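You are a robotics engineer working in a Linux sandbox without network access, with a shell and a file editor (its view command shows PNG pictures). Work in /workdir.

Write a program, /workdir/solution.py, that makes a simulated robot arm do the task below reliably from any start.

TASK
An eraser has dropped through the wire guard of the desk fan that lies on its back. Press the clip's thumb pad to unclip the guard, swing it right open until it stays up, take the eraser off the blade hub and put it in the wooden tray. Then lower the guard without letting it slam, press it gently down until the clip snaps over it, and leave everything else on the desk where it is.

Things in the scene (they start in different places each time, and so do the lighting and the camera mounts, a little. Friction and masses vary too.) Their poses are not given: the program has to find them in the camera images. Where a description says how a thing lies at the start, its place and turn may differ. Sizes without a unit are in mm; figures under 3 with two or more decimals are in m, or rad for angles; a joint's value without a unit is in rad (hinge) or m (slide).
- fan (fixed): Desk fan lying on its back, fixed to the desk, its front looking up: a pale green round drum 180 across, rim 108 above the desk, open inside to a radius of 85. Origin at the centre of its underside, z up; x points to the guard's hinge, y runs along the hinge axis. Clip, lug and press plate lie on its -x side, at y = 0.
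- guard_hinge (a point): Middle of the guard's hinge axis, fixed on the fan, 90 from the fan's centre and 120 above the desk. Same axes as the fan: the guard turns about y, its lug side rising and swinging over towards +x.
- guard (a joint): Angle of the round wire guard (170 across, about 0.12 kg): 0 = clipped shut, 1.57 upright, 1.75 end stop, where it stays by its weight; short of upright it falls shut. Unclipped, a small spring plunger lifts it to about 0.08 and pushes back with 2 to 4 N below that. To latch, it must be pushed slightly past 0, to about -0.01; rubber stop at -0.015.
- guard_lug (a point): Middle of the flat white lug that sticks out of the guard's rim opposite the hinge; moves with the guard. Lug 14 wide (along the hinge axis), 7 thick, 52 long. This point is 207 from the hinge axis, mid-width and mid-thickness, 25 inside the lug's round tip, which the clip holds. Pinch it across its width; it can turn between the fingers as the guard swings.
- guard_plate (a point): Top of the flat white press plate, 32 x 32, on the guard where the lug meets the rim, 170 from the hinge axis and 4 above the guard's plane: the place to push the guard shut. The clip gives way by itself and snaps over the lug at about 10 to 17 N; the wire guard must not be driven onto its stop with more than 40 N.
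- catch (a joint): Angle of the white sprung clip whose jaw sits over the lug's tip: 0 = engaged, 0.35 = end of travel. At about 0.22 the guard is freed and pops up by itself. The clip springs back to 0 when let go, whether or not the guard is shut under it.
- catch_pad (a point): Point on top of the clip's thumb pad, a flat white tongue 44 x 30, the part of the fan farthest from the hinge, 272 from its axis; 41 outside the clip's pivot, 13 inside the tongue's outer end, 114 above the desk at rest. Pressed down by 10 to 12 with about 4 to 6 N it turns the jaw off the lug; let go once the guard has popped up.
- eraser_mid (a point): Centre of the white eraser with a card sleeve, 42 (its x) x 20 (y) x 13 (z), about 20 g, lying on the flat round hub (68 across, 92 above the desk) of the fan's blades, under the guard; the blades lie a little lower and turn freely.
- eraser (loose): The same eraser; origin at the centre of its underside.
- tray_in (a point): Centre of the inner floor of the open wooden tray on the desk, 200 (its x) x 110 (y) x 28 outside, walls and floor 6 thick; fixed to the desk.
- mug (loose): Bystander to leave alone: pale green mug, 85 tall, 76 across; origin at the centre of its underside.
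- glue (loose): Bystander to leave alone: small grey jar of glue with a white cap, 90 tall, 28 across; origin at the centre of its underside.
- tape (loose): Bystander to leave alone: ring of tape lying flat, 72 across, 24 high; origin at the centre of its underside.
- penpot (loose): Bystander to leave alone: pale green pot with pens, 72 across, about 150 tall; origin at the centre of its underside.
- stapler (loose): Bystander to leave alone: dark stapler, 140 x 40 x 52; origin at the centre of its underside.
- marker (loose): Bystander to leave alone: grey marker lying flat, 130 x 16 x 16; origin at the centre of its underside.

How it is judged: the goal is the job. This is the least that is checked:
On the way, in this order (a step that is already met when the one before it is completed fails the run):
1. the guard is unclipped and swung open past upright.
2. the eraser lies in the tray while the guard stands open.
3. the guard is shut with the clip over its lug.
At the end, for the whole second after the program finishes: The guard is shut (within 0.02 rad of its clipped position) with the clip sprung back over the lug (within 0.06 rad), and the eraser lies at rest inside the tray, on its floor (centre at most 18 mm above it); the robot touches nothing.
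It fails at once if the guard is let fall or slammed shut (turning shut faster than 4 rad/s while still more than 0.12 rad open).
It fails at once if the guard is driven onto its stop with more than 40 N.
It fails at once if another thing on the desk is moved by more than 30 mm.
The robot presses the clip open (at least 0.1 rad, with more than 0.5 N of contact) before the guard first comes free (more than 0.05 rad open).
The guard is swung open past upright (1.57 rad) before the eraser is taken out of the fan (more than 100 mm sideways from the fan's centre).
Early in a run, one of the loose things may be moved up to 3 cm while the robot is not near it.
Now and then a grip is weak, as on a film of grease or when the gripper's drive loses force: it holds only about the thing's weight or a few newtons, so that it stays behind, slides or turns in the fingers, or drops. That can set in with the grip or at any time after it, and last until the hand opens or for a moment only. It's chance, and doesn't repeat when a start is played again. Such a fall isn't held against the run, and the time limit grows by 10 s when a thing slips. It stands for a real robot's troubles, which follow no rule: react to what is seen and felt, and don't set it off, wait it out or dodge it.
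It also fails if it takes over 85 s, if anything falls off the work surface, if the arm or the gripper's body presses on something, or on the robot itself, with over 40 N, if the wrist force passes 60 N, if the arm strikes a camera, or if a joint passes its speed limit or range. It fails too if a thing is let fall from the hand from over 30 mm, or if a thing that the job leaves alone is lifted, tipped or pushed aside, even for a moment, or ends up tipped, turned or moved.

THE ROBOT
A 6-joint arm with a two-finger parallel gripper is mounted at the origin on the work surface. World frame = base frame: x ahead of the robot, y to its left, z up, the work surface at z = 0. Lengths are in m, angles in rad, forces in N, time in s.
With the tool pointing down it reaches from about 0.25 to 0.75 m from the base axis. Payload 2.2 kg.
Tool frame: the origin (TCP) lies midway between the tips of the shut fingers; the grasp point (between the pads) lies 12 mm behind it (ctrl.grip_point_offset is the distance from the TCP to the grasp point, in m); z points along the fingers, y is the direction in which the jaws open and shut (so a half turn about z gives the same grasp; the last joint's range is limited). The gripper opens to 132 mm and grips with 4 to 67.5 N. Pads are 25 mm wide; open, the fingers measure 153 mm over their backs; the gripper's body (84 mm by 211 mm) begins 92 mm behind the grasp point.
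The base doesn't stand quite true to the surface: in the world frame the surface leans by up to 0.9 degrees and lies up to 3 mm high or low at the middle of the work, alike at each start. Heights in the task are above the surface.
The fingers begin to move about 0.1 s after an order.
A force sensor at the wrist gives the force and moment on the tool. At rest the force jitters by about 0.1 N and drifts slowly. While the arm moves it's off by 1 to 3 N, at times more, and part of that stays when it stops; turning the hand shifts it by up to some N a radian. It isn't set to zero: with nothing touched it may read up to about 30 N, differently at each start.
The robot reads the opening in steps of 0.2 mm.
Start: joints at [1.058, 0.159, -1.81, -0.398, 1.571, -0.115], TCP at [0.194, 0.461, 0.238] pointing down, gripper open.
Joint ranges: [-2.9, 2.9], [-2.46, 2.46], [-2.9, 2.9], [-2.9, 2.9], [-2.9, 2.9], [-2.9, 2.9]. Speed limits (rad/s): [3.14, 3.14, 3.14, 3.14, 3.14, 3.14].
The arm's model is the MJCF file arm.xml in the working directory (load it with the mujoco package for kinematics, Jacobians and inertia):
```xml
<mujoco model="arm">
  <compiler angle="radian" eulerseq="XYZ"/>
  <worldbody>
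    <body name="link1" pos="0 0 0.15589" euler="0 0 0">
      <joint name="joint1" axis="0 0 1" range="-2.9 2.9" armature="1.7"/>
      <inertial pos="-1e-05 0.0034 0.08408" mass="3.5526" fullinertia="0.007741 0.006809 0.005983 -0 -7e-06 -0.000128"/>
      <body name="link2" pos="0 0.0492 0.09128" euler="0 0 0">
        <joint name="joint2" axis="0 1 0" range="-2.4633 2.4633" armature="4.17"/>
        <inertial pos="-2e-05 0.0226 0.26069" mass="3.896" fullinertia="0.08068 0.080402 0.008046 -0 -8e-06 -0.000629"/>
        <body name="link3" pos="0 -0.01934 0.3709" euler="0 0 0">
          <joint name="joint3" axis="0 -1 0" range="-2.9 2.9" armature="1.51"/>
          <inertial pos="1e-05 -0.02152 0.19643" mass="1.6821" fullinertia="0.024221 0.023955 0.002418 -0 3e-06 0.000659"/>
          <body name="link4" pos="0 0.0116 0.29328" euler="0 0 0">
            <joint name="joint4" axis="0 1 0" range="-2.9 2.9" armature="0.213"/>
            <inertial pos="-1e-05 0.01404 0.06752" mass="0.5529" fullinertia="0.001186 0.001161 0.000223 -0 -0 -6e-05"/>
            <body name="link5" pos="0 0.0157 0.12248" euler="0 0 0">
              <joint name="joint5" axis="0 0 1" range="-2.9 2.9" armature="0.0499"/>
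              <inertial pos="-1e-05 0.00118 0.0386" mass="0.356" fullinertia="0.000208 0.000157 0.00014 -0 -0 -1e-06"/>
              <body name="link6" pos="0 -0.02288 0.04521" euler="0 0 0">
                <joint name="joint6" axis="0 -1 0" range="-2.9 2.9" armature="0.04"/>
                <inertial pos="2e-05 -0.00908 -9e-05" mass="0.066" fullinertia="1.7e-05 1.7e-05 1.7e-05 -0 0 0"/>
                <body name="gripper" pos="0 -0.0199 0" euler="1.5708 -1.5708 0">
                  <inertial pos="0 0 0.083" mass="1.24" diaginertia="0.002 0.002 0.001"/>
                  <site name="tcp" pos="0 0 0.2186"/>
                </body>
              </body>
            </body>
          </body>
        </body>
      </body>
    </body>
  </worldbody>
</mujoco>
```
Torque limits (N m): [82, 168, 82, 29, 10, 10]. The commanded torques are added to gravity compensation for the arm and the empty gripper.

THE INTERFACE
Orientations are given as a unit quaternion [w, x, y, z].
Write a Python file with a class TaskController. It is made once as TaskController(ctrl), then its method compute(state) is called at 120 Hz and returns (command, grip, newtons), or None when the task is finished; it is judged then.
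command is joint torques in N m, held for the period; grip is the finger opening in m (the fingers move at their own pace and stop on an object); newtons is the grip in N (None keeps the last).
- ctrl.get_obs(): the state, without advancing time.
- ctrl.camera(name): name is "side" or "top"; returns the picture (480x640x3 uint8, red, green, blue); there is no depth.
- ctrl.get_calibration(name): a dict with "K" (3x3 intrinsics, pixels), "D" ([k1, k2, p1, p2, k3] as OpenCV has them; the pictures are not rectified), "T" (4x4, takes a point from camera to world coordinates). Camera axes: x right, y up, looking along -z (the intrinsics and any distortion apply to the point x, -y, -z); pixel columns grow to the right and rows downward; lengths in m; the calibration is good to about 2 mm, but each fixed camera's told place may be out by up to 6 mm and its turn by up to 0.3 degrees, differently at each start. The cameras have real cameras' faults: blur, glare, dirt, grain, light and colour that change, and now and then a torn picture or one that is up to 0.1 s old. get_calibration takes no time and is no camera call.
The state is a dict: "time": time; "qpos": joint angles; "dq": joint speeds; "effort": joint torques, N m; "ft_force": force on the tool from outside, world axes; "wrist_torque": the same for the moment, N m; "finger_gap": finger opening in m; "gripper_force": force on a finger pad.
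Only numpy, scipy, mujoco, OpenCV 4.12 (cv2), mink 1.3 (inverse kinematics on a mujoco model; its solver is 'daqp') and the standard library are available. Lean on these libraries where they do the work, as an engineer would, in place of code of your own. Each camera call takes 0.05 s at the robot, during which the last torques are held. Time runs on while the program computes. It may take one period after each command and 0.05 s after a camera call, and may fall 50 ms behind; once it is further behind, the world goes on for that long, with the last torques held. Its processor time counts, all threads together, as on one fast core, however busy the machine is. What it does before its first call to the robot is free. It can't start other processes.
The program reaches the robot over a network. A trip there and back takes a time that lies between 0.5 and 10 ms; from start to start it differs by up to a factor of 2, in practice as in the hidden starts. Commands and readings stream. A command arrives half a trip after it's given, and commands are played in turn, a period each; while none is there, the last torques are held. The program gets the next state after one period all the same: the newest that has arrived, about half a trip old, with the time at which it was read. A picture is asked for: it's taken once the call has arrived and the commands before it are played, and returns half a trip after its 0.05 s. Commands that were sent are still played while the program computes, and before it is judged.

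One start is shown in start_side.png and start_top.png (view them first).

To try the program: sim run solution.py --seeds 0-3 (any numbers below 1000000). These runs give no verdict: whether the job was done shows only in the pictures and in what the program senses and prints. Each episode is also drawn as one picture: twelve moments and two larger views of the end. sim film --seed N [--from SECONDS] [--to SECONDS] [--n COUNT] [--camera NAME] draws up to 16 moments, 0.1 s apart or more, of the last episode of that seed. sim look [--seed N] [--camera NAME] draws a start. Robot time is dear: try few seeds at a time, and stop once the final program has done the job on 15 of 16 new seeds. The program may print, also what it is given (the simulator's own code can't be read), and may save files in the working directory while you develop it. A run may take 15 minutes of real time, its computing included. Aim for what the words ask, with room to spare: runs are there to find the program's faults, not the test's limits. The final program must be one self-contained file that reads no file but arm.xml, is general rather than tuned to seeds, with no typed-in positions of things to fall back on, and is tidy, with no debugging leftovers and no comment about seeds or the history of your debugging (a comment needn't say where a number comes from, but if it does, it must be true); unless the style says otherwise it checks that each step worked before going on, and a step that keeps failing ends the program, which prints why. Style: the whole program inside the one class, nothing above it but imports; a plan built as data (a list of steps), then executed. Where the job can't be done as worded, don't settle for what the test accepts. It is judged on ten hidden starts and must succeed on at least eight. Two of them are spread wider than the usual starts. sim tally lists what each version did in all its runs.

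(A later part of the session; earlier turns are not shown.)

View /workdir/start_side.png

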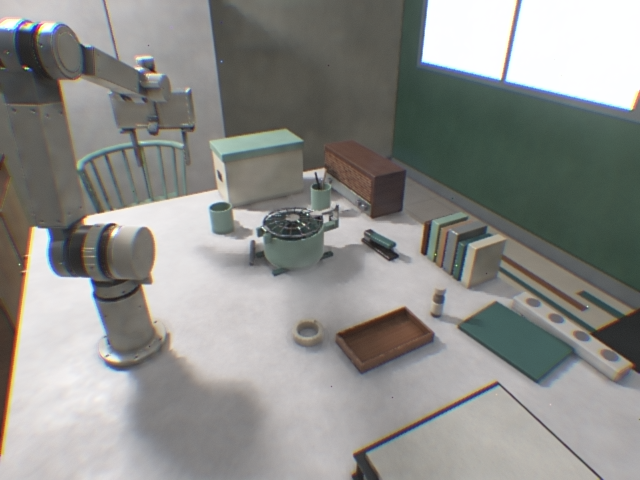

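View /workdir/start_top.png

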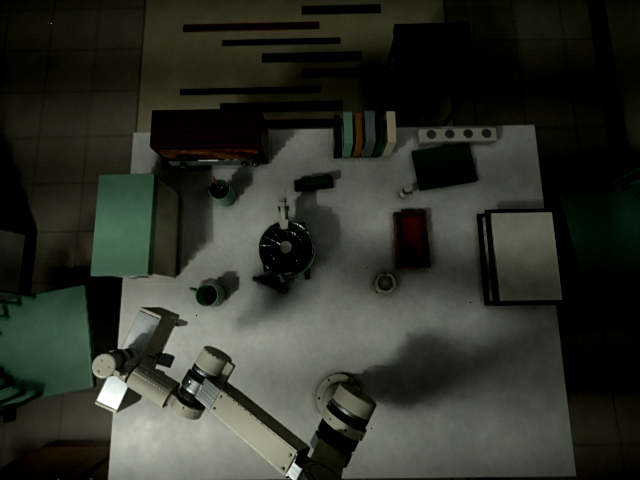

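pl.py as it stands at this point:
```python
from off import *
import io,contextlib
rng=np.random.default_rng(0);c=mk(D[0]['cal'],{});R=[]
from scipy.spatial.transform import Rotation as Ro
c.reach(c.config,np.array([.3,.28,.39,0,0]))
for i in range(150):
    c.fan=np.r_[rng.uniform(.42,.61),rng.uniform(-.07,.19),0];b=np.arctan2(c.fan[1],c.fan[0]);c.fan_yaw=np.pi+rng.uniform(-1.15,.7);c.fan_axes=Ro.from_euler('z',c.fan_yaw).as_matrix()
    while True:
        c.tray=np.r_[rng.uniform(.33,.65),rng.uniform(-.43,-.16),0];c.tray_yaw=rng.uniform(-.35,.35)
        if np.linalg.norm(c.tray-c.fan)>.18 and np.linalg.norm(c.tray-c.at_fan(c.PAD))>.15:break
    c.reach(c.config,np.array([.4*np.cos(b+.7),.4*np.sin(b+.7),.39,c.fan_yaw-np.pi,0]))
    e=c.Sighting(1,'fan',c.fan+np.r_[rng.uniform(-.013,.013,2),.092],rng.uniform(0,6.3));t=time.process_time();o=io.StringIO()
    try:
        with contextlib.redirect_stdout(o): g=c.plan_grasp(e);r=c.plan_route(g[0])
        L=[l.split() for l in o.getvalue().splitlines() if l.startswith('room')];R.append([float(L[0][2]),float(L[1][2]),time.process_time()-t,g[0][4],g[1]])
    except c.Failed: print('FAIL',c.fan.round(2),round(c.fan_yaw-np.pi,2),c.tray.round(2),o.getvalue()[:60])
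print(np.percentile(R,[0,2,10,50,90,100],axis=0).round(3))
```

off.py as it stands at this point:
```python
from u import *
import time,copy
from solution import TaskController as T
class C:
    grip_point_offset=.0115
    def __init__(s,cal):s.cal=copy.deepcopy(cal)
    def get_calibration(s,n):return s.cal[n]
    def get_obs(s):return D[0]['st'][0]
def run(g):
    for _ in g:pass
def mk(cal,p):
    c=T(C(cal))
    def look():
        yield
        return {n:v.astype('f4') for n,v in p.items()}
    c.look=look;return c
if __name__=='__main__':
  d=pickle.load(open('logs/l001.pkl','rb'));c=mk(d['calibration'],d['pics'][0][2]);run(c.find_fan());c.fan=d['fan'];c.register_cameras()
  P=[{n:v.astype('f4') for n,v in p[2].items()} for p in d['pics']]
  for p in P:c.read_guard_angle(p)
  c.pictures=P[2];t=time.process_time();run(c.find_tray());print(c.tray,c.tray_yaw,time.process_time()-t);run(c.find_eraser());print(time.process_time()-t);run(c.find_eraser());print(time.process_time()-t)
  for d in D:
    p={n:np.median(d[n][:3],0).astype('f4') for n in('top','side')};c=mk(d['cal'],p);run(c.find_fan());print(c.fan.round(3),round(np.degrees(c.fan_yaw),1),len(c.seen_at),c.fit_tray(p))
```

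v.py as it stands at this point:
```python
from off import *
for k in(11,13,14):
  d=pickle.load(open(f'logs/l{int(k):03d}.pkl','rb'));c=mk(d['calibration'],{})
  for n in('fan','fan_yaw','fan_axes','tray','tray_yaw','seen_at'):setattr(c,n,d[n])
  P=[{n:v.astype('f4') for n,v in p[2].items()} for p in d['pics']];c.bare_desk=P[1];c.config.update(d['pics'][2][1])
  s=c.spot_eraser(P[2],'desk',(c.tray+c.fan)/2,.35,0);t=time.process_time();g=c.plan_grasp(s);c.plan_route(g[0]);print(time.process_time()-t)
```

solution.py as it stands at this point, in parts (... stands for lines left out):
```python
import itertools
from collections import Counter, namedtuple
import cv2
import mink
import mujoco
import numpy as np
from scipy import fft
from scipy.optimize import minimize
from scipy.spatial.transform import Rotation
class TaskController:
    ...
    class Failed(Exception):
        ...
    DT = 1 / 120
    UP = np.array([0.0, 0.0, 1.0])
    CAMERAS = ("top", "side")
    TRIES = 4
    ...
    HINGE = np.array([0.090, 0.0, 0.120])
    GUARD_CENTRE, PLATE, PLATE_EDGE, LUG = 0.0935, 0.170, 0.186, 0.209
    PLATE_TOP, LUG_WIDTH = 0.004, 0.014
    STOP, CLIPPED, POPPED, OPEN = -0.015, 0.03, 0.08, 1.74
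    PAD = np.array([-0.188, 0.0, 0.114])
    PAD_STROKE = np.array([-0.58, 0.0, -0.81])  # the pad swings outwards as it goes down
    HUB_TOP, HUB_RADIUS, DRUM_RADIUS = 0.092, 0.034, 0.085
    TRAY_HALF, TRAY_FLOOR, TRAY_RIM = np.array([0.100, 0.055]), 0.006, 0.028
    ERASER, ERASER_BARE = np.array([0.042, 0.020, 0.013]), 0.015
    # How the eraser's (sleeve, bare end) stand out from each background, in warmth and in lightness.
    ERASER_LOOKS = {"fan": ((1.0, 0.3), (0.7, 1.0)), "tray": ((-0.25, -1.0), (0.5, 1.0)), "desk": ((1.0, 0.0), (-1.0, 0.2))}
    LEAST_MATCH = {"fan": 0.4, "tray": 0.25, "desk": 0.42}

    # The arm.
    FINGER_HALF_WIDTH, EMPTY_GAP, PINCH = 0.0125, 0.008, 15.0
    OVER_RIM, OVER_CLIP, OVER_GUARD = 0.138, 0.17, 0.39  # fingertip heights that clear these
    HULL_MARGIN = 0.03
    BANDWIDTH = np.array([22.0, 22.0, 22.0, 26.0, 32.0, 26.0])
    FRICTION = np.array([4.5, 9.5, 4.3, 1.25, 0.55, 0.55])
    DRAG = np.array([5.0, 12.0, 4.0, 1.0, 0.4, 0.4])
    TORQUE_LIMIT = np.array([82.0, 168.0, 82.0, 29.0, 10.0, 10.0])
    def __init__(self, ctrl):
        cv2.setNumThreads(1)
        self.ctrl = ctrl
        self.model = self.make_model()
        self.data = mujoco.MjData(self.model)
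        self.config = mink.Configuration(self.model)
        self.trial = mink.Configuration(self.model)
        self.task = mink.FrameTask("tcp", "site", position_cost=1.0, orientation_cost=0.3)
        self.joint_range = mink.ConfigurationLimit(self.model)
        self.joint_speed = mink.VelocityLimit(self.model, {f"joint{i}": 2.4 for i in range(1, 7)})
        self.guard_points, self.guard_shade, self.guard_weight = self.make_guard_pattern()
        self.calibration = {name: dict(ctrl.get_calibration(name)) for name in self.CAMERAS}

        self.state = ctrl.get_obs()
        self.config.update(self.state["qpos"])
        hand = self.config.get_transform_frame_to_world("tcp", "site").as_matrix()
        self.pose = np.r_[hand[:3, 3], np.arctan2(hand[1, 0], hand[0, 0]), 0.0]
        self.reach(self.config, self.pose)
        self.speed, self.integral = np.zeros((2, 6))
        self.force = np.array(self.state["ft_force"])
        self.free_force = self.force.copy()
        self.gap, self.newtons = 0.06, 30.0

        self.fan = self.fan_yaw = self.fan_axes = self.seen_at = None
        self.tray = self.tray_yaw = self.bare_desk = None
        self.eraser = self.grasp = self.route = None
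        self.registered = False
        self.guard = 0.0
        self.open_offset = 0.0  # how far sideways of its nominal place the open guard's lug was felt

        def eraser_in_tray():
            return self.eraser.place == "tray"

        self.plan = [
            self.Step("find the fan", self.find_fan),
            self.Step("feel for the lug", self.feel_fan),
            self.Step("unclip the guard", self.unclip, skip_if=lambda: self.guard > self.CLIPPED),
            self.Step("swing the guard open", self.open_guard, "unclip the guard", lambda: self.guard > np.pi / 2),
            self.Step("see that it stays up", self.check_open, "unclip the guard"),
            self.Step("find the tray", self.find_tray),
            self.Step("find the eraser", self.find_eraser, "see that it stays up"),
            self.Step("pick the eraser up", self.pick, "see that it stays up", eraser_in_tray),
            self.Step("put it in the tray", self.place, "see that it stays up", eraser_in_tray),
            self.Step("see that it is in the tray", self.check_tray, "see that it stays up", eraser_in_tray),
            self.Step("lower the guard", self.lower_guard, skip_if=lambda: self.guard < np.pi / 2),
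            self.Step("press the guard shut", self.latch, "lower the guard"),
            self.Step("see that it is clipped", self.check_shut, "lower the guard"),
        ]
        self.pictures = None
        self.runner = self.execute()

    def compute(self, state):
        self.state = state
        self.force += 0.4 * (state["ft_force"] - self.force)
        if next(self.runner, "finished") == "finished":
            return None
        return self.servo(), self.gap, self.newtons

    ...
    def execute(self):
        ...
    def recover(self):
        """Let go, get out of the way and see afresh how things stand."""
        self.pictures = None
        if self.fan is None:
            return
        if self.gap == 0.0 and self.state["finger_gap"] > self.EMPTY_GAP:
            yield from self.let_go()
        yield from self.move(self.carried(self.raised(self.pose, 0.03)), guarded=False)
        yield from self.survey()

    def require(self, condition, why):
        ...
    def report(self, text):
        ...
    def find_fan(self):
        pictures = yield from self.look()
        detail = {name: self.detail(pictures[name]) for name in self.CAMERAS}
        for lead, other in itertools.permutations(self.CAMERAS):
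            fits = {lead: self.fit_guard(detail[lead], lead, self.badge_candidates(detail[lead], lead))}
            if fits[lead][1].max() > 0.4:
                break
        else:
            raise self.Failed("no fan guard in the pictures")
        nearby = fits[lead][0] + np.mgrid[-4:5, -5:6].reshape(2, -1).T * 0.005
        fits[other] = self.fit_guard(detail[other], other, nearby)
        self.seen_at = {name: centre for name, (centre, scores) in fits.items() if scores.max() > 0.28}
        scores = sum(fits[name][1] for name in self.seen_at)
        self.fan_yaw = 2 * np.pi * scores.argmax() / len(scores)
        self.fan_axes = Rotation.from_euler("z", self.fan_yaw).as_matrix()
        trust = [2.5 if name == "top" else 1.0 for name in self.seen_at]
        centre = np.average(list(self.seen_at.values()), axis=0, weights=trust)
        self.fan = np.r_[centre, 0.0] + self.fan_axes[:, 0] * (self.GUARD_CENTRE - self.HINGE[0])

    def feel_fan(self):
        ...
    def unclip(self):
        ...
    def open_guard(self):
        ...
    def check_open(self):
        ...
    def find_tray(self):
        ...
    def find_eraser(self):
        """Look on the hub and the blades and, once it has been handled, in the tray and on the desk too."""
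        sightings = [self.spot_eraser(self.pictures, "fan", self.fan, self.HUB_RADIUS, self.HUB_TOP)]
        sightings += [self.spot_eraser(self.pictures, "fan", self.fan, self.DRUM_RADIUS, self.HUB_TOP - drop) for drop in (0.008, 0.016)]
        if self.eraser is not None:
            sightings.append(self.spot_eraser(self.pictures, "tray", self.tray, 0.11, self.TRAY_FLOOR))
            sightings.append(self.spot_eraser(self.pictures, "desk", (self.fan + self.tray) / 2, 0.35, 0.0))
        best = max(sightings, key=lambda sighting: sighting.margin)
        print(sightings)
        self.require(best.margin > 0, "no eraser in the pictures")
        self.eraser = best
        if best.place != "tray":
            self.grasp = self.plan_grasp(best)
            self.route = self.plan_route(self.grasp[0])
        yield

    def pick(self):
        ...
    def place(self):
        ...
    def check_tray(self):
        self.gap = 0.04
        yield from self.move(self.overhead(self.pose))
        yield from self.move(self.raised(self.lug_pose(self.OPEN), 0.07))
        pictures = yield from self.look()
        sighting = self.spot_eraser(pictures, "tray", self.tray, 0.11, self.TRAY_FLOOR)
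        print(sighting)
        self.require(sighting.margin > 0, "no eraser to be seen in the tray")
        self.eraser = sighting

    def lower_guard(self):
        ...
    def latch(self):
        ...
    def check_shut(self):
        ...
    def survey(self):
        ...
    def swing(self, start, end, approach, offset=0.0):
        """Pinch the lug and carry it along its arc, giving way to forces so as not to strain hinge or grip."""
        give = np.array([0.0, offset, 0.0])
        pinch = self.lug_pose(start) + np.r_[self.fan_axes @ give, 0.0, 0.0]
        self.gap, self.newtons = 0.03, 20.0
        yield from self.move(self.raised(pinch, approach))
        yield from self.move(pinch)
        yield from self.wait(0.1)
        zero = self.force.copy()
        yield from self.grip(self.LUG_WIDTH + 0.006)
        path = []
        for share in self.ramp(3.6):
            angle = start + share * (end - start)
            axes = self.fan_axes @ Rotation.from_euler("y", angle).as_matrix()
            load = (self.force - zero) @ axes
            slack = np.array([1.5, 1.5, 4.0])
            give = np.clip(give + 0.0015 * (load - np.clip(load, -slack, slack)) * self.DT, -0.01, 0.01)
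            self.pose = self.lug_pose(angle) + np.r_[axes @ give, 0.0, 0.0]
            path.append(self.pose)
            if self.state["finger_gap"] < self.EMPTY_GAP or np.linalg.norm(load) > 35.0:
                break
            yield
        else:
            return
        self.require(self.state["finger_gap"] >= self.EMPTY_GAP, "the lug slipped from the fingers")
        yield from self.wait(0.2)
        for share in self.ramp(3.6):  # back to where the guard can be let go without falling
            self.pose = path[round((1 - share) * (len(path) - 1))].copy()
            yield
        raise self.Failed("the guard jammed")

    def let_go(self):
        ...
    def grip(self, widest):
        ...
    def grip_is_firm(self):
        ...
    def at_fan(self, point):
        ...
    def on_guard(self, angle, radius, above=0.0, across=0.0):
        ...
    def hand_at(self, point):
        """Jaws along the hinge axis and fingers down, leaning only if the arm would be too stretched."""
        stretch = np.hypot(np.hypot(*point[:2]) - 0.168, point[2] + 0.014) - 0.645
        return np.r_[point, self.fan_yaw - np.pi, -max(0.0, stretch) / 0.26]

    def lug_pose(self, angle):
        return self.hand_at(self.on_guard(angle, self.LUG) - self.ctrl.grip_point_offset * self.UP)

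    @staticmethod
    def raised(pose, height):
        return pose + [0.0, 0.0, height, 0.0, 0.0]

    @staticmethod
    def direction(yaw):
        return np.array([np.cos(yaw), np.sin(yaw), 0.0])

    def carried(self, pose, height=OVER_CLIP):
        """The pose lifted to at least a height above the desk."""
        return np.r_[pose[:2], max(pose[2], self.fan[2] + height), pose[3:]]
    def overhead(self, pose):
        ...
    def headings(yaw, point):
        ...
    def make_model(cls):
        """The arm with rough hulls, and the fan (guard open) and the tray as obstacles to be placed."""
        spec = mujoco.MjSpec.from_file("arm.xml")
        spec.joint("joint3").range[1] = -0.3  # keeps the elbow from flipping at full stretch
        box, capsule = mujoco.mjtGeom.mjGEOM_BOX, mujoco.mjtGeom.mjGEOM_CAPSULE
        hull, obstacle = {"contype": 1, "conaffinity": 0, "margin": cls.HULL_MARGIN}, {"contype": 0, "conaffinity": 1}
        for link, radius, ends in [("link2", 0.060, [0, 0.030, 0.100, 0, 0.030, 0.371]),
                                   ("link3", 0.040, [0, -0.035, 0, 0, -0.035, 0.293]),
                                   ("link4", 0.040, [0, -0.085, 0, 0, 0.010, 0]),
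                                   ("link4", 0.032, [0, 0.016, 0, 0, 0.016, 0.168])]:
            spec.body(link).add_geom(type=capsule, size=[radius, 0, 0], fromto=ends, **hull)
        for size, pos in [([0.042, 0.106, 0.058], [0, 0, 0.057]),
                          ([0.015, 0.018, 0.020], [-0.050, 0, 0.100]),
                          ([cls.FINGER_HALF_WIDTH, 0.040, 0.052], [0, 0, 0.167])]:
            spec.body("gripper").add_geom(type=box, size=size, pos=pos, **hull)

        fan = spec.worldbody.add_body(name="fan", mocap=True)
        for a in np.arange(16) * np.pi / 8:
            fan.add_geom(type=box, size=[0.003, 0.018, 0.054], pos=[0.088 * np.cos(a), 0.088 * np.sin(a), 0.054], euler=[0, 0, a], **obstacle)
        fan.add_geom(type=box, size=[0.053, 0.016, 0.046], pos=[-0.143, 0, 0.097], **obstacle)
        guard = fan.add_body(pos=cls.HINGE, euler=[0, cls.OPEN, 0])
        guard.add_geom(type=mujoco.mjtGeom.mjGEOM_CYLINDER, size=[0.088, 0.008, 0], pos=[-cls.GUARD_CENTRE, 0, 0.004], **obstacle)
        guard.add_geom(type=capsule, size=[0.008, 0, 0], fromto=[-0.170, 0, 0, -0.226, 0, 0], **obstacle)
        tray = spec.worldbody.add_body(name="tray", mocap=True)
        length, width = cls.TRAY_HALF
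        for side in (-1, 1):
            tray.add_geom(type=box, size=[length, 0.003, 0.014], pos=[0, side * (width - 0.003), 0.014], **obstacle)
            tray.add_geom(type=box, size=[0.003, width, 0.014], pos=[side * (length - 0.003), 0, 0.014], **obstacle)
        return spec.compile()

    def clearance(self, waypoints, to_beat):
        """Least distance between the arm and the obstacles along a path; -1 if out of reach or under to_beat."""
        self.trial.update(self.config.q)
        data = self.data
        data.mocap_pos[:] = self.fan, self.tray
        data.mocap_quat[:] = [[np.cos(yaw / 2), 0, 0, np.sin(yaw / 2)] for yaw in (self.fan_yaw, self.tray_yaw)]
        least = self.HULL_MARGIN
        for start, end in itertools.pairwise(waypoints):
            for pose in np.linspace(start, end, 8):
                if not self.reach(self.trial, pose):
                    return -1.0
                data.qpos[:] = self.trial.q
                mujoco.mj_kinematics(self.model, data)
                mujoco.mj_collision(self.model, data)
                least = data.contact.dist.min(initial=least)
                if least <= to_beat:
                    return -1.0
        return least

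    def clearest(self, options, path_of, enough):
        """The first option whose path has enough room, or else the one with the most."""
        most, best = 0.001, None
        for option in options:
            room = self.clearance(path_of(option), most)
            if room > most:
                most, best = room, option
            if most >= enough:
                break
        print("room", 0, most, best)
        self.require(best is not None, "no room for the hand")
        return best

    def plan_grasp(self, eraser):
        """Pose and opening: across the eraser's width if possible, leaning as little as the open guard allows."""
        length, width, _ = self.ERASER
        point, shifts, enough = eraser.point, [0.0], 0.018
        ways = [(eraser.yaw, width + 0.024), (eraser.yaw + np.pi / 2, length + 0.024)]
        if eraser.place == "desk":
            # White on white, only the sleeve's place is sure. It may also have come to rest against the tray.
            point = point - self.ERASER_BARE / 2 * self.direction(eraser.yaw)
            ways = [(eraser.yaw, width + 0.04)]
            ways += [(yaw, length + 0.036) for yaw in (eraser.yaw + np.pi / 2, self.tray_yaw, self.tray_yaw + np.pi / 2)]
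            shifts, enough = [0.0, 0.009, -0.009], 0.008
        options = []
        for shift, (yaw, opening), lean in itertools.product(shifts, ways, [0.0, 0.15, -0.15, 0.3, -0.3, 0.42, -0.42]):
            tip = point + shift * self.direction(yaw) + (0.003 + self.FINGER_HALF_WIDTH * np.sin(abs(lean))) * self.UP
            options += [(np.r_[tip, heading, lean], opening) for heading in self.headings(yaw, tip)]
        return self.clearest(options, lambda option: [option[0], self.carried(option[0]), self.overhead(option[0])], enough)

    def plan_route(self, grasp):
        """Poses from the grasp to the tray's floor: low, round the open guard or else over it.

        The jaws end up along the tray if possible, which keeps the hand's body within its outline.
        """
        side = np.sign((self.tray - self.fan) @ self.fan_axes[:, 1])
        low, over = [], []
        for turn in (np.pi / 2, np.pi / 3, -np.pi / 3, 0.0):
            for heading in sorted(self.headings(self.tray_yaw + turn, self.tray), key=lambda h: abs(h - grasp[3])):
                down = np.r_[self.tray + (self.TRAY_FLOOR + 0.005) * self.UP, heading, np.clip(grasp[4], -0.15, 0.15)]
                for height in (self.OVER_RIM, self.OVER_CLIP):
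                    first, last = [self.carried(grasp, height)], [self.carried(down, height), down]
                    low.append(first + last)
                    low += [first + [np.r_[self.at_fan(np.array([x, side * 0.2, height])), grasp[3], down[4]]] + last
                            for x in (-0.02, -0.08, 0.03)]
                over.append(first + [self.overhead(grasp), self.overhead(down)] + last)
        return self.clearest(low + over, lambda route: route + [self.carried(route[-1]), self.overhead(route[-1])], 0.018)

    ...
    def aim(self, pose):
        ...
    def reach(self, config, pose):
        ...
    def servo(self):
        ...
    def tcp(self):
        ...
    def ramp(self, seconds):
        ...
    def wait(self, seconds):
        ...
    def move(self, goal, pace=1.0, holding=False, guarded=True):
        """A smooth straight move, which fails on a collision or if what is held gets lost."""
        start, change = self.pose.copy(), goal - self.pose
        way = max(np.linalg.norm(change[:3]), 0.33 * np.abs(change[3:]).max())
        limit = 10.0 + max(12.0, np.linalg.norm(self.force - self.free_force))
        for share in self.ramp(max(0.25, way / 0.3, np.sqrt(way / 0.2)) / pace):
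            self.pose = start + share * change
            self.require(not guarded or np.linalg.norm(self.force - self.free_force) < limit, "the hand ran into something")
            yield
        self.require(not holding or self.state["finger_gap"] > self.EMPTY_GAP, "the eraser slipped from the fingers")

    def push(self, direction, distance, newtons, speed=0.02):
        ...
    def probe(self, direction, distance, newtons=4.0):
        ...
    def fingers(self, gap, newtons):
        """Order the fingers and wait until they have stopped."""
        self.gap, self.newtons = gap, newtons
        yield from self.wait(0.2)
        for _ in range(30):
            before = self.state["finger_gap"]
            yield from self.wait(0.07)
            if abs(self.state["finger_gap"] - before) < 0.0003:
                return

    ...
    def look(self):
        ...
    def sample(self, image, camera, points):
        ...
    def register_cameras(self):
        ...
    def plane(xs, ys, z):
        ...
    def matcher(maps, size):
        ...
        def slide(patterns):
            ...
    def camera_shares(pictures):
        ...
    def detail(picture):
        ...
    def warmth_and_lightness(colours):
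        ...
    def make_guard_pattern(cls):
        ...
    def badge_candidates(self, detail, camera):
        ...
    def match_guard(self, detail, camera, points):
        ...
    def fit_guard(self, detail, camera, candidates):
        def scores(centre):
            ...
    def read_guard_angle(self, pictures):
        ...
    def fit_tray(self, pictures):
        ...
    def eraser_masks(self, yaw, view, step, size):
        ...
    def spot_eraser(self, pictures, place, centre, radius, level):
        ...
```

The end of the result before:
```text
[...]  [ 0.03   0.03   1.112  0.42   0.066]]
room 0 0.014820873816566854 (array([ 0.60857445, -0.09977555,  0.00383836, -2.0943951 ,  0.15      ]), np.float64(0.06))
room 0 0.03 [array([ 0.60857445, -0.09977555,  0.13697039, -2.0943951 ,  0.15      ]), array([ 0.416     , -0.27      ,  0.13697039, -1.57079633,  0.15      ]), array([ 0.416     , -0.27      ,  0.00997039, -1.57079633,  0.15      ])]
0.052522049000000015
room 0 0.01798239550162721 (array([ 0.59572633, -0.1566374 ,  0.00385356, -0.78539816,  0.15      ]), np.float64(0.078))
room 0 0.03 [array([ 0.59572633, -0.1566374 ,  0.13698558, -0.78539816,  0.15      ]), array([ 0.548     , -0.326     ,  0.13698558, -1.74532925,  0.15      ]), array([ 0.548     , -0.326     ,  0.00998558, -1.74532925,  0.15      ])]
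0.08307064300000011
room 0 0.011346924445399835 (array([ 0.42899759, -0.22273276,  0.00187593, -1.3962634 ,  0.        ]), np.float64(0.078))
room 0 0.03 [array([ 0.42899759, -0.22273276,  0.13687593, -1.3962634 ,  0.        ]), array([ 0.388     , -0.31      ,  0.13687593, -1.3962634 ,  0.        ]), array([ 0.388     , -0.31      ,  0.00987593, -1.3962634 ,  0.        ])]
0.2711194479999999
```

```bash
cd /workdir; python - <<'E'
exec(open('ed.py').read())
import re
s=re.sub(r'\n +print\((sightings|sighting|"room".*|"guard".*)\)','',s)
rep('''        way = max(np.linalg.norm(change[:3]), 0.33 * np.abs(change[3:]).max())
''','''        wrist_turn = change[3] - np.arctan2(goal[1], goal[0]) + np.arctan2(start[1], start[0])
        way = max(np.linalg.norm(change[:3]), 0.3 * abs(wrist_turn), 0.4 * abs(change[4]))
        self.resting = False
''')
rep("        return self.servo(), self.gap","        return np.zeros(6) if self.resting else self.servo(), self.gap")
rep('''        yield from self.wait(0.2)
        shots''','''        yield from self.wait(0.2)
        self.resting = True  # torques are held during pictures and long sums, and zero is the safe one to hold
        yield
        shots''')
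rep("        self.gap, self.newtons = 0.06, 30.0\n","        self.gap, self.newtons = 0.06, 30.0\n        self.resting = True\n")
rep("        self.pictures = None\n        self.runner","        self.runner")
rep("self.tray = self.tray_yaw = self.bare_desk = None","self.tray = self.tray_yaw = None\n        self.pictures = self.bare_desk = None")
rep('''        self.seen_at = {name: centre for name, (centre, scores) in fits.items() if scores.max() > 0.28}
''','''        agreeing_turns = fits[lead][1].argmax() + np.arange(-8, 9)
        self.seen_at = {name: centre for name, (centre, scores) in fits.items()
                        if scores.take(agreeing_turns, mode="wrap").max() > 0.25}
''')
rep('''        for size, pos in [([0.042, 0.106, 0.058], [0, 0, 0.057]),
                          ([0.015, 0.018, 0.020], [-0.050, 0, 0.100]),
                          ([cls.FINGER_HALF_WIDTH, 0.040, 0.052], [0, 0, 0.167])]:
            spec.body("gripper").add_geom(type=box,''','''        for name, size, pos in [("body", [0.042, 0.106, 0.058], [0, 0, 0.057]),
                                ("bracket", [0.015, 0.018, 0.020], [-0.050, 0, 0.100]),
                                ("fingers", [cls.FINGER_HALF_WIDTH, 0.077, 0.052], [0, 0, 0.167])]:
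            spec.body("gripper").add_geom(name=name, type=box,''')
rep("def clearance(self, waypoints, to_beat)","def clearance(self, waypoints, opening, to_beat)")
rep("        data = self.data\n",'        self.model.geom("fingers").size[1] = opening / 2 + self.FINGER_THICKNESS\n        data = self.data\n')
rep("FINGER_HALF_WIDTH, EMPTY_GAP, PINCH = 0.0125, 0.008, 15.0","FINGER_HALF_WIDTH, FINGER_THICKNESS = 0.0125, 0.0105\n    EMPTY_GAP, PINCH = 0.008, 15.0")
rep('''    def clearest(self, options, path_of, enough):
        """The first option whose path has enough room, or else the one with the most."""
        most, best = 0.001, None
        for option in options:
            room = self.clearance(path_of(option), most)
            if room > most:
                most, best = room, option
''','''    def clearest(self, options, enough):
        """Of (path, finger opening) options the first with enough room, or else the one with the most."""
        most, best = 0.001, None
        for path, opening in options:
            room = self.clearance(path, opening, most)
            if room > most:
                most, best = room, (path, opening)
''')
rep('''            options += [(np.r_[tip, heading, lean], opening) for heading in self.headings(yaw, tip)]
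        return self.clearest(options, lambda option: [option[0], self.carried(option[0]), self.overhead(option[0])], enough)
''','''            poses = [np.r_[tip, heading, lean] for heading in self.headings(yaw, tip)]
            options += [(self.way_up(pose), opening) for pose in poses]
        path, opening = self.clearest(options, enough)
        return path[0], opening
''')
rep('''    @staticmethod
    def headings(''','''    def way_up(self, pose):
        return [pose, self.carried(pose), self.overhead(pose)]

    @staticmethod
    def headings(''')
rep("def plan_route(self, grasp)","def plan_route(self, grasp, opening)")
rep("self.plan_route(self.grasp[0])","self.plan_route(*self.grasp)")
rep('''        return self.clearest(low + over, lambda route: route + [self.carried(route[-1]), self.overhead(route[-1])], 0.018)
''','''        path, _ = self.clearest([(route[:-1] + self.way_up(route[-1]), opening) for route in low + over], 0.018)
        return path[:-2]
''')
rep("        yield from self.move(self.raised(self.lug_pose(self.OPEN), 0.07))","        yield from self.move(self.raised(self.lug_pose(self.OPEN), 0.07))")
rep('"""Let go, get out of the way and see afresh how things stand."""\n        self.pictures = None','"""Let go, get out of the way and see afresh how things stand."""')
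save()
E
sed -i 's/c.plan_route(g\[0\])/c.plan_route(*g)/' pl.py v.py; sed -i "s/L=\[l.split.*R.append(\[float(L\[0\]\[2\]),float(L\[1\]\[2\]),/R.append([c.clearance(c.way_up(g[0]),g[1],-1),c.clearance(r,g[1],-1),/" pl.py;  OMP_NUM_THREADS=1 python pl.py; OMP_NUM_THREADS=1 python v.py;  OMP_NUM_THREADS=1 python off.py | cut -c1-40| tail -24 | paste - - -; sed -n 1,345p solution.py; grep -n "print(" solution.py; awk 'length>130' solution.py
```

```text
[[ 0.012  0.014  0.039 -0.15   0.044]
 [ 0.018  0.019  0.055  0.     0.044]
 [ 0.019  0.023  0.068  0.     0.044]
 [ 0.025  0.026  0.102  0.3    0.044]
 [ 0.03   0.03   0.168  0.42   0.066]
 [ 0.03   0.03   1.158  0.42   0.066]]
0.052997936000000134
0.06665888900000017
0.1849206200000002
[0.544 0.155 0.   ] 150.3 2 (0.802093863	[0.55  0.092 0.   ] 177.0 2 (0.702944278	[ 0.481 -0.011  0.   ] 126.9 2 (0.701319
[0.557 0.019 0.   ] 137.5 2 (0.729019284	[ 0.516 -0.011  0.   ] 177.9 2 (0.826997	[0.51  0.093 0.   ] 208.7 2 (0.831615924
[0.496 0.13  0.   ] 178.2 2 (0.726253747	[0.534 0.159 0.   ] 148.0 2 (0.825619220	[0.512 0.114 0.   ] 208.1 2 (0.791635990
[0.514 0.078 0.   ] 202.7 2 (0.735078513	[0.581 0.04  0.   ] 163.1 2 (0.815730869	[0.52 0.07 0.  ] 177.4 2 (0.683506250381
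[0.515 0.141 0.   ] 139.0 2 (0.796826243	[0.502 0.133 0.   ] 182.8 2 (0.738904476	[ 0.515 -0.036  0.   ] 203.4 2 (0.730669
[ 0.534 -0.     0.   ] 157.3 2 (0.665586	[0.524 0.12  0.   ] 156.8 2 (0.795082747	[0.54  0.076 0.   ] 178.6 2 (0.826926350
[0.489 0.023 0.   ] 125.3 2 (0.678532004	[0.444 0.141 0.   ] 140.8 2 (0.722280740	[0.521 0.094 0.   ] 194.1 2 (0.828129351
[0.526 0.139 0.   ] 139.2 2 (0.582325279	[ 0.539 -0.001  0.   ] 168.0 2 (0.828376	[0.541 0.007 0.   ] 148.4 2 (0.817251741
import itertools
from collections import Counter, namedtuple

import cv2
import mink
import mujoco
import numpy as np
from scipy import fft
from scipy.optimize import minimize
from scipy.spatial.transform import Rotation


class TaskController:
    """Takes the eraser out of the desk fan, puts it in the tray and clips the guard shut again.

    The cameras find the fan roughly, touch makes that exact, and the cameras are then registered
    to what was felt. Each step of the plan is a generator that yields once per control period.
    A hand pose is (x, y, z, heading, lean): the jaws open across the heading, and a positive
    lean tips the hand's body towards the heading.
    """

    class Failed(Exception):
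        """A step's check came out wrong."""

    Step = namedtuple("Step", "name action back_to skip_if", defaults=(None, None))
    Sighting = namedtuple("Sighting", "margin place point yaw")

    DT = 1 / 120
    UP = np.array([0.0, 0.0, 1.0])
    CAMERAS = ("top", "side")
    TRIES = 4

    # The fan, in its own frame. Places on the guard are distances from the hinge axis.
    HINGE = np.array([0.090, 0.0, 0.120])
    GUARD_CENTRE, PLATE, PLATE_EDGE, LUG = 0.0935, 0.170, 0.186, 0.209
    PLATE_TOP, LUG_WIDTH = 0.004, 0.014
    STOP, CLIPPED, POPPED, OPEN = -0.015, 0.03, 0.08, 1.74
    PAD = np.array([-0.188, 0.0, 0.114])
    PAD_STROKE = np.array([-0.58, 0.0, -0.81])  # the pad swings outwards as it goes down
    HUB_TOP, HUB_RADIUS, DRUM_RADIUS = 0.092, 0.034, 0.085

    TRAY_HALF, TRAY_FLOOR, TRAY_RIM = np.array([0.100, 0.055]), 0.006, 0.028
    ERASER, ERASER_BARE = np.array([0.042, 0.020, 0.013]), 0.015
    # How the eraser's (sleeve, bare end) stand out from each background, in warmth and in lightness.
    ERASER_LOOKS = {"fan": ((1.0, 0.3), (0.7, 1.0)), "tray": ((-0.25, -1.0), (0.5, 1.0)), "desk": ((1.0, 0.0), (-1.0, 0.2))}
    LEAST_MATCH = {"fan": 0.4, "tray": 0.25, "desk": 0.42}

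    # The arm.
    FINGER_HALF_WIDTH, FINGER_THICKNESS = 0.0125, 0.0105
    EMPTY_GAP, PINCH = 0.008, 15.0
    OVER_RIM, OVER_CLIP, OVER_GUARD = 0.138, 0.17, 0.39  # fingertip heights that clear these
    HULL_MARGIN = 0.03
    BANDWIDTH = np.array([22.0, 22.0, 22.0, 26.0, 32.0, 26.0])
    FRICTION = np.array([4.5, 9.5, 4.3, 1.25, 0.55, 0.55])
    DRAG = np.array([5.0, 12.0, 4.0, 1.0, 0.4, 0.4])
    TORQUE_LIMIT = np.array([82.0, 168.0, 82.0, 29.0, 10.0, 10.0])

    def __init__(self, ctrl):
        cv2.setNumThreads(1)
        self.ctrl = ctrl
        self.model = self.make_model()
        self.data = mujoco.MjData(self.model)
        self.config = mink.Configuration(self.model)
        self.trial = mink.Configuration(self.model)
        self.task = mink.FrameTask("tcp", "site", position_cost=1.0, orientation_cost=0.3)
        self.joint_range = mink.ConfigurationLimit(self.model)
        self.joint_speed = mink.VelocityLimit(self.model, {f"joint{i}": 2.4 for i in range(1, 7)})
        self.guard_points, self.guard_shade, self.guard_weight = self.make_guard_pattern()
        self.calibration = {name: dict(ctrl.get_calibration(name)) for name in self.CAMERAS}

        self.state = ctrl.get_obs()
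        self.config.update(self.state["qpos"])
        hand = self.config.get_transform_frame_to_world("tcp", "site").as_matrix()
        self.pose = np.r_[hand[:3, 3], np.arctan2(hand[1, 0], hand[0, 0]), 0.0]
        self.reach(self.config, self.pose)
        self.speed, self.integral = np.zeros((2, 6))
        self.force = np.array(self.state["ft_force"])
        self.free_force = self.force.copy()
        self.gap, self.newtons = 0.06, 30.0
        self.resting = True

        self.fan = self.fan_yaw = self.fan_axes = self.seen_at = None
        self.tray = self.tray_yaw = None
        self.pictures = self.bare_desk = None
        self.eraser = self.grasp = self.route = None
        self.registered = False
        self.guard = 0.0
        self.open_offset = 0.0  # how far sideways of its nominal place the open guard's lug was felt

        def eraser_in_tray():
            return self.eraser.place == "tray"

        self.plan = [
            self.Step("find the fan", self.find_fan),
            self.Step("feel for the lug", self.feel_fan),
            self.Step("unclip the guard", self.unclip, skip_if=lambda: self.guard > self.CLIPPED),
            self.Step("swing the guard open", self.open_guard, "unclip the guard", lambda: self.guard > np.pi / 2),
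            self.Step("see that it stays up", self.check_open, "unclip the guard"),
            self.Step("find the tray", self.find_tray),
            self.Step("find the eraser", self.find_eraser, "see that it stays up"),
            self.Step("pick the eraser up", self.pick, "see that it stays up", eraser_in_tray),
            self.Step("put it in the tray", self.place, "see that it stays up", eraser_in_tray),
            self.Step("see that it is in the tray", self.check_tray, "see that it stays up", eraser_in_tray),
            self.Step("lower the guard", self.lower_guard, skip_if=lambda: self.guard < np.pi / 2),
            self.Step("press the guard shut", self.latch, "lower the guard"),
            self.Step("see that it is clipped", self.check_shut, "lower the guard"),
        ]
        self.runner = self.execute()

    def compute(self, state):
        self.state = state
        self.force += 0.4 * (state["ft_force"] - self.force)
        if next(self.runner, "finished") == "finished":
            return None
        return np.zeros(6) if self.resting else self.servo(), self.gap, self.newtons

    # ------------------------------------------------------------------ running the plan

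    def execute(self):
        names = [step.name for step in self.plan]
        failures, index, recovering = Counter(), 0, False
        while index < len(self.plan):
            step = self.plan[index]
            try:
                if recovering:
                    yield from self.recover()
                    recovering = False
                if not (step.skip_if and step.skip_if()):
                    yield from step.action()
                    self.report(f"{step.name}: done")
                index += 1
            except self.Failed as why:
                failures[step.name] += 1
                self.report(f"{step.name}: failed, {why}")
                if failures[step.name] >= self.TRIES:
                    self.report(f"giving up: could not {step.name} in {self.TRIES} tries")
                    return
                index, recovering = names.index(step.back_to or step.name), True
        self.report("the eraser is in the tray and the guard is clipped shut")

    def recover(self):
        """Let go, get out of the way and see afresh how things stand."""
        if self.fan is None:
            return
        if self.gap == 0.0 and self.state["finger_gap"] > self.EMPTY_GAP:
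            yield from self.let_go()
        yield from self.move(self.carried(self.raised(self.pose, 0.03)), guarded=False)
        yield from self.survey()

    def require(self, condition, why):
        if not condition:
            raise self.Failed(why)

    def report(self, text):
        print(f"{self.state['time']:5.1f} s  {text}")

    # ------------------------------------------------------------------ the steps

    def find_fan(self):
        pictures = yield from self.look()
        detail = {name: self.detail(pictures[name]) for name in self.CAMERAS}
        for lead, other in itertools.permutations(self.CAMERAS):
            fits = {lead: self.fit_guard(detail[lead], lead, self.badge_candidates(detail[lead], lead))}
            if fits[lead][1].max() > 0.4:
                break
        else:
            raise self.Failed("no fan guard in the pictures")
        nearby = fits[lead][0] + np.mgrid[-4:5, -5:6].reshape(2, -1).T * 0.005
        fits[other] = self.fit_guard(detail[other], other, nearby)
        agreeing_turns = fits[lead][1].argmax() + np.arange(-8, 9)
        self.seen_at = {name: centre for name, (centre, scores) in fits.items()
                        if scores.take(agreeing_turns, mode="wrap").max() > 0.25}
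        scores = sum(fits[name][1] for name in self.seen_at)
        self.fan_yaw = 2 * np.pi * scores.argmax() / len(scores)
        self.fan_axes = Rotation.from_euler("z", self.fan_yaw).as_matrix()
        trust = [2.5 if name == "top" else 1.0 for name in self.seen_at]
        centre = np.average(list(self.seen_at.values()), axis=0, weights=trust)
        self.fan = np.r_[centre, 0.0] + self.fan_axes[:, 0] * (self.GUARD_CENTRE - self.HINGE[0])

    def feel_fan(self):
        """Touch the plate's top, both sides of the lug and the plate's outer edge."""
        along, across, _ = self.fan_axes.T
        self.gap, self.newtons = 0.0, 40.0
        plate = self.on_guard(self.STOP, self.PLATE, self.PLATE_TOP)
        yield from self.move(self.hand_at(plate + 0.08 * self.UP))
        yield from self.move(self.hand_at(plate + 0.012 * self.UP))
        touch = yield from self.probe(-self.UP, 0.025, newtons=7.0)
        self.fan[2] += touch[2] - plate[2]

        self.gap = 0.044
        yield from self.move(self.hand_at(self.on_guard(0.0, self.LUG, 0.028)))
        yield from self.move(self.hand_at(self.on_guard(0.0, self.LUG, -0.006)))
        left = yield from self.probe(across, 0.032)
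        yield from self.move(self.hand_at(left - 0.008 * across))
        right = yield from self.probe(-across, 0.032)
        self.fan += across * (((left + right) / 2 - self.fan) @ across)
        width = self.state["finger_gap"] - (left - right) @ across
        if width > self.LUG_WIDTH + 0.004:  # the fingers straddle the plate or the clip's narrower jaw
            self.fan += along * (-0.009 if width > 0.029 else 0.009)
            raise self.Failed(f"felt something {width * 1000:.0f} mm wide in place of the lug")

        yield from self.move(self.hand_at(self.on_guard(0.0, self.LUG, -0.006)))
        yield from self.fingers(0.021, 40.0)
        touch = yield from self.probe(along, 0.025)
        self.fan += along * ((touch - self.on_guard(0.0, self.PLATE_EDGE + self.FINGER_HALF_WIDTH)) @ along)
        yield from self.move(self.hand_at(self.on_guard(0.0, self.LUG - 0.004, 0.04)))
        self.register_cameras()

    def unclip(self):
        pad, stroke = self.at_fan(self.PAD), self.fan_axes @ self.PAD_STROKE
        ready = self.hand_at(pad - 0.004 * stroke)
        above = self.hand_at(ready[:3] + 0.045 * self.UP)
        self.gap, self.newtons = 0.0, 40.0
        yield from self.move(above)
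        yield from self.move(ready)
        yield from self.push(stroke, 0.024, 9.0)
        yield from self.wait(0.25)
        depth = pad[2] - self.tcp()[2]
        yield from self.move(self.hand_at(pad - 0.002 * stroke + 0.008 * self.UP))
        yield from self.move(above)
        self.require(depth > 0.008, f"the pad went down only {depth * 1000:.0f} mm")

    def open_guard(self):
        yield from self.swing(self.POPPED, self.OPEN, approach=0.04)
        self.open_offset = (self.tcp() - self.fan) @ self.fan_axes[:, 1]
        yield from self.fingers(0.04, self.PINCH)
        self.pictures = None

    def check_open(self):
        if self.pictures is None:
            yield from self.survey()
        self.require(self.guard > np.pi / 2, "the guard is down")

    def find_tray(self):
        if self.tray is None:
            score, centre, yaw = self.fit_tray(self.pictures)
            self.require(score > 0.25, "no tray in the pictures")
            self.tray, self.tray_yaw, self.bare_desk = np.r_[centre, self.fan[2]], yaw, self.pictures
        yield

    def find_eraser(self):
        """Look on the hub and the blades and, once it has been handled, in the tray and on the desk too."""
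        sightings = [self.spot_eraser(self.pictures, "fan", self.fan, self.HUB_RADIUS, self.HUB_TOP)]
        sightings += [self.spot_eraser(self.pictures, "fan", self.fan, self.DRUM_RADIUS, self.HUB_TOP - drop) for drop in (0.008, 0.016)]
        if self.eraser is not None:
            sightings.append(self.spot_eraser(self.pictures, "tray", self.tray, 0.11, self.TRAY_FLOOR))
            sightings.append(self.spot_eraser(self.pictures, "desk", (self.fan + self.tray) / 2, 0.35, 0.0))
        best = max(sightings, key=lambda sighting: sighting.margin)
        self.require(best.margin > 0, "no eraser in the pictures")
        self.eraser = best
        if best.place != "tray":
            self.grasp = self.plan_grasp(best)
            self.route = self.plan_route(*self.grasp)
        yield

    def pick(self):
        pose, opening = self.grasp
        self.gap, self.newtons = opening, 20.0
        yield from self.move(self.overhead(pose))
        yield from self.move(self.carried(pose))
        yield from self.move(self.raised(pose, 0.02))
        on_desk = self.eraser.place == "desk"  # the desk's height is known less well than the hub's
        if (yield from self.push(-self.UP, 0.03 if on_desk else 0.02, 4.0, speed=0.03)):
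            self.require(self.tcp()[2] < pose[2] + 0.006, "a finger landed on something")
            yield from self.move(self.raised(np.r_[self.tcp(), self.pose[3:]], 0.002))
        down = self.pose
        for _ in range(2):  # a short trial lift, from which a slip does no harm
            yield from self.grip(opening - 0.006)
            yield from self.move(self.raised(down, 0.01), pace=0.5, holding=True)
            if self.grip_is_firm():
                return
            self.report("the grip has weakened, setting the eraser down again")
            yield from self.move(down, pace=0.5)
            yield from self.fingers(opening, self.PINCH)
        raise self.Failed("the grip keeps weakening")

    def place(self):
        for pose in self.route[:-1]:
            yield from self.move(pose, pace=0.75, holding=True)
        yield from self.move(self.raised(self.route[-1], 0.025), pace=0.75, holding=True)
        landed = yield from self.push(-self.UP, 0.04, 4.0, speed=0.025)
        self.require(landed, "felt no floor under the eraser")
        yield from self.let_go()
        yield from self.move(self.carried(self.pose))

    def check_tray(self):
        self.gap = 0.04
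        yield from self.move(self.overhead(self.pose))
        yield from self.move(self.raised(self.lug_pose(self.OPEN), 0.07))
        pictures = yield from self.look()
        sighting = self.spot_eraser(pictures, "tray", self.tray, 0.11, self.TRAY_FLOOR)
        self.require(sighting.margin > 0, "no eraser to be seen in the tray")
        self.eraser = sighting

    def lower_guard(self):
        yield from self.swing(self.OPEN, self.POPPED, approach=0.07, offset=self.open_offset)
        yield from self.fingers(0.034, self.PINCH)
        yield from self.move(self.raised(self.pose, 0.03))
        self.guard = self.POPPED

    def latch(self):
        """Press the plate until the guard meets its rubber stop, by when the clip has snapped over."""
        plate = self.on_guard(self.STOP, self.PLATE, self.PLATE_TOP)
        self.gap, self.newtons = 0.0, 40.0
        yield from self.move(self.hand_at(plate + 0.035 * self.UP))
        yield from self.move(self.hand_at(plate + 0.022 * self.UP))
        yield from self.push(-self.UP, 0.021, 24.0, speed=0.014)
        if self.force[2] - self.free_force[2] < 24.0:
            yield from self.push(-self.UP, 0.003, 8.0, speed=0.005)
        yield from self.wait(0.15)
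        short = self.tcp()[2] - plate[2]
        yield from self.move(self.raised(self.pose, 0.03))
        self.require(short < 0.0015, f"the guard stopped {short * 1000:.1f} mm short")

    def check_shut(self):
        yield from self.survey()
        self.require(self.guard < self.CLIPPED, f"the guard stands at {self.guard:.2f} rad")

    # ------------------------------------------------------------------ actions the steps share

    def survey(self):
        """Park the arm clear of both cameras' views, take pictures and read the guard's angle."""
        bearing = np.arctan2(self.fan[1], self.fan[0]) + 0.7
        park = np.r_[0.4 * np.cos(bearing), 0.4 * np.sin(bearing), self.OVER_GUARD, self.fan_yaw - np.pi, 0.0]
        if self.pose[2] < self.OVER_GUARD - 0.01:
            yield from self.move(self.overhead(self.pose))
        yield from self.move(park)
        self.pictures = yield from self.look()
        if self.registered:
            self.guard = self.read_guard_angle(self.pictures)

    def swing(self, start, end, approach, offset=0.0):
        """Pinch the lug and carry it along its arc, giving way to forces so as not to strain hinge or grip."""
        give = np.array([0.0, offset, 0.0])
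        pinch = self.lug_pose(start) + np.r_[self.fan_axes @ give, 0.0, 0.0]
        self.gap, self.newtons = 0.03, 20.0
        yield from self.move(self.raised(pinch, approach))
        yield from self.move(pinch)
        yield from self.wait(0.1)
        zero = self.force.copy()
        yield from self.grip(self.LUG_WIDTH + 0.006)
        path = []
        for share in self.ramp(3.6):
            angle = start + share * (end - start)
            axes = self.fan_axes @ Rotation.from_euler("y", angle).as_matrix()
155:        print(f"{self.state['time']:5.1f} s  {text}")
        sightings += [self.spot_eraser(self.pictures, "fan", self.fan, self.DRUM_RADIUS, self.HUB_TOP - drop) for drop in (0.008, 0.016)]
            fan.add_geom(type=box, size=[0.003, 0.018, 0.054], pos=[0.088 * np.cos(a), 0.088 * np.sin(a), 0.054], euler=[0, 0, a], **obstacle)
        speed = mink.solve_ik(self.config, [self.task], self.DT, "daqp", damping=1e-6, limits=[self.joint_range, self.joint_speed])
            scores += [self.match_guard(detail, name, self.on_guard(angle, self.GUARD_CENTRE - x, z - self.HINGE[2], y))[0] for angle in angles]
            base, rim = (self.warmth_and_lightness(self.sample(pictures[name], name, points + z * self.UP))[0] for z in (0.0, self.TRAY_RIM))
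        in_tray = (abs(((points - self.tray) @ Rotation.from_euler("z", self.tray_yaw).as_matrix())[..., :2]) < self.TRAY_HALF - 0.008).all(axis=-1)
            views.append((self.calibration[name]["T"][:3, 3] - centre - level * self.UP, self.matcher(maps, size), share / np.array(spreads)))
            sightings.append(self.Sighting(best - self.LEAST_MATCH[place], place, points[row, column] - self.ERASER[2] * self.UP, yaw))
```

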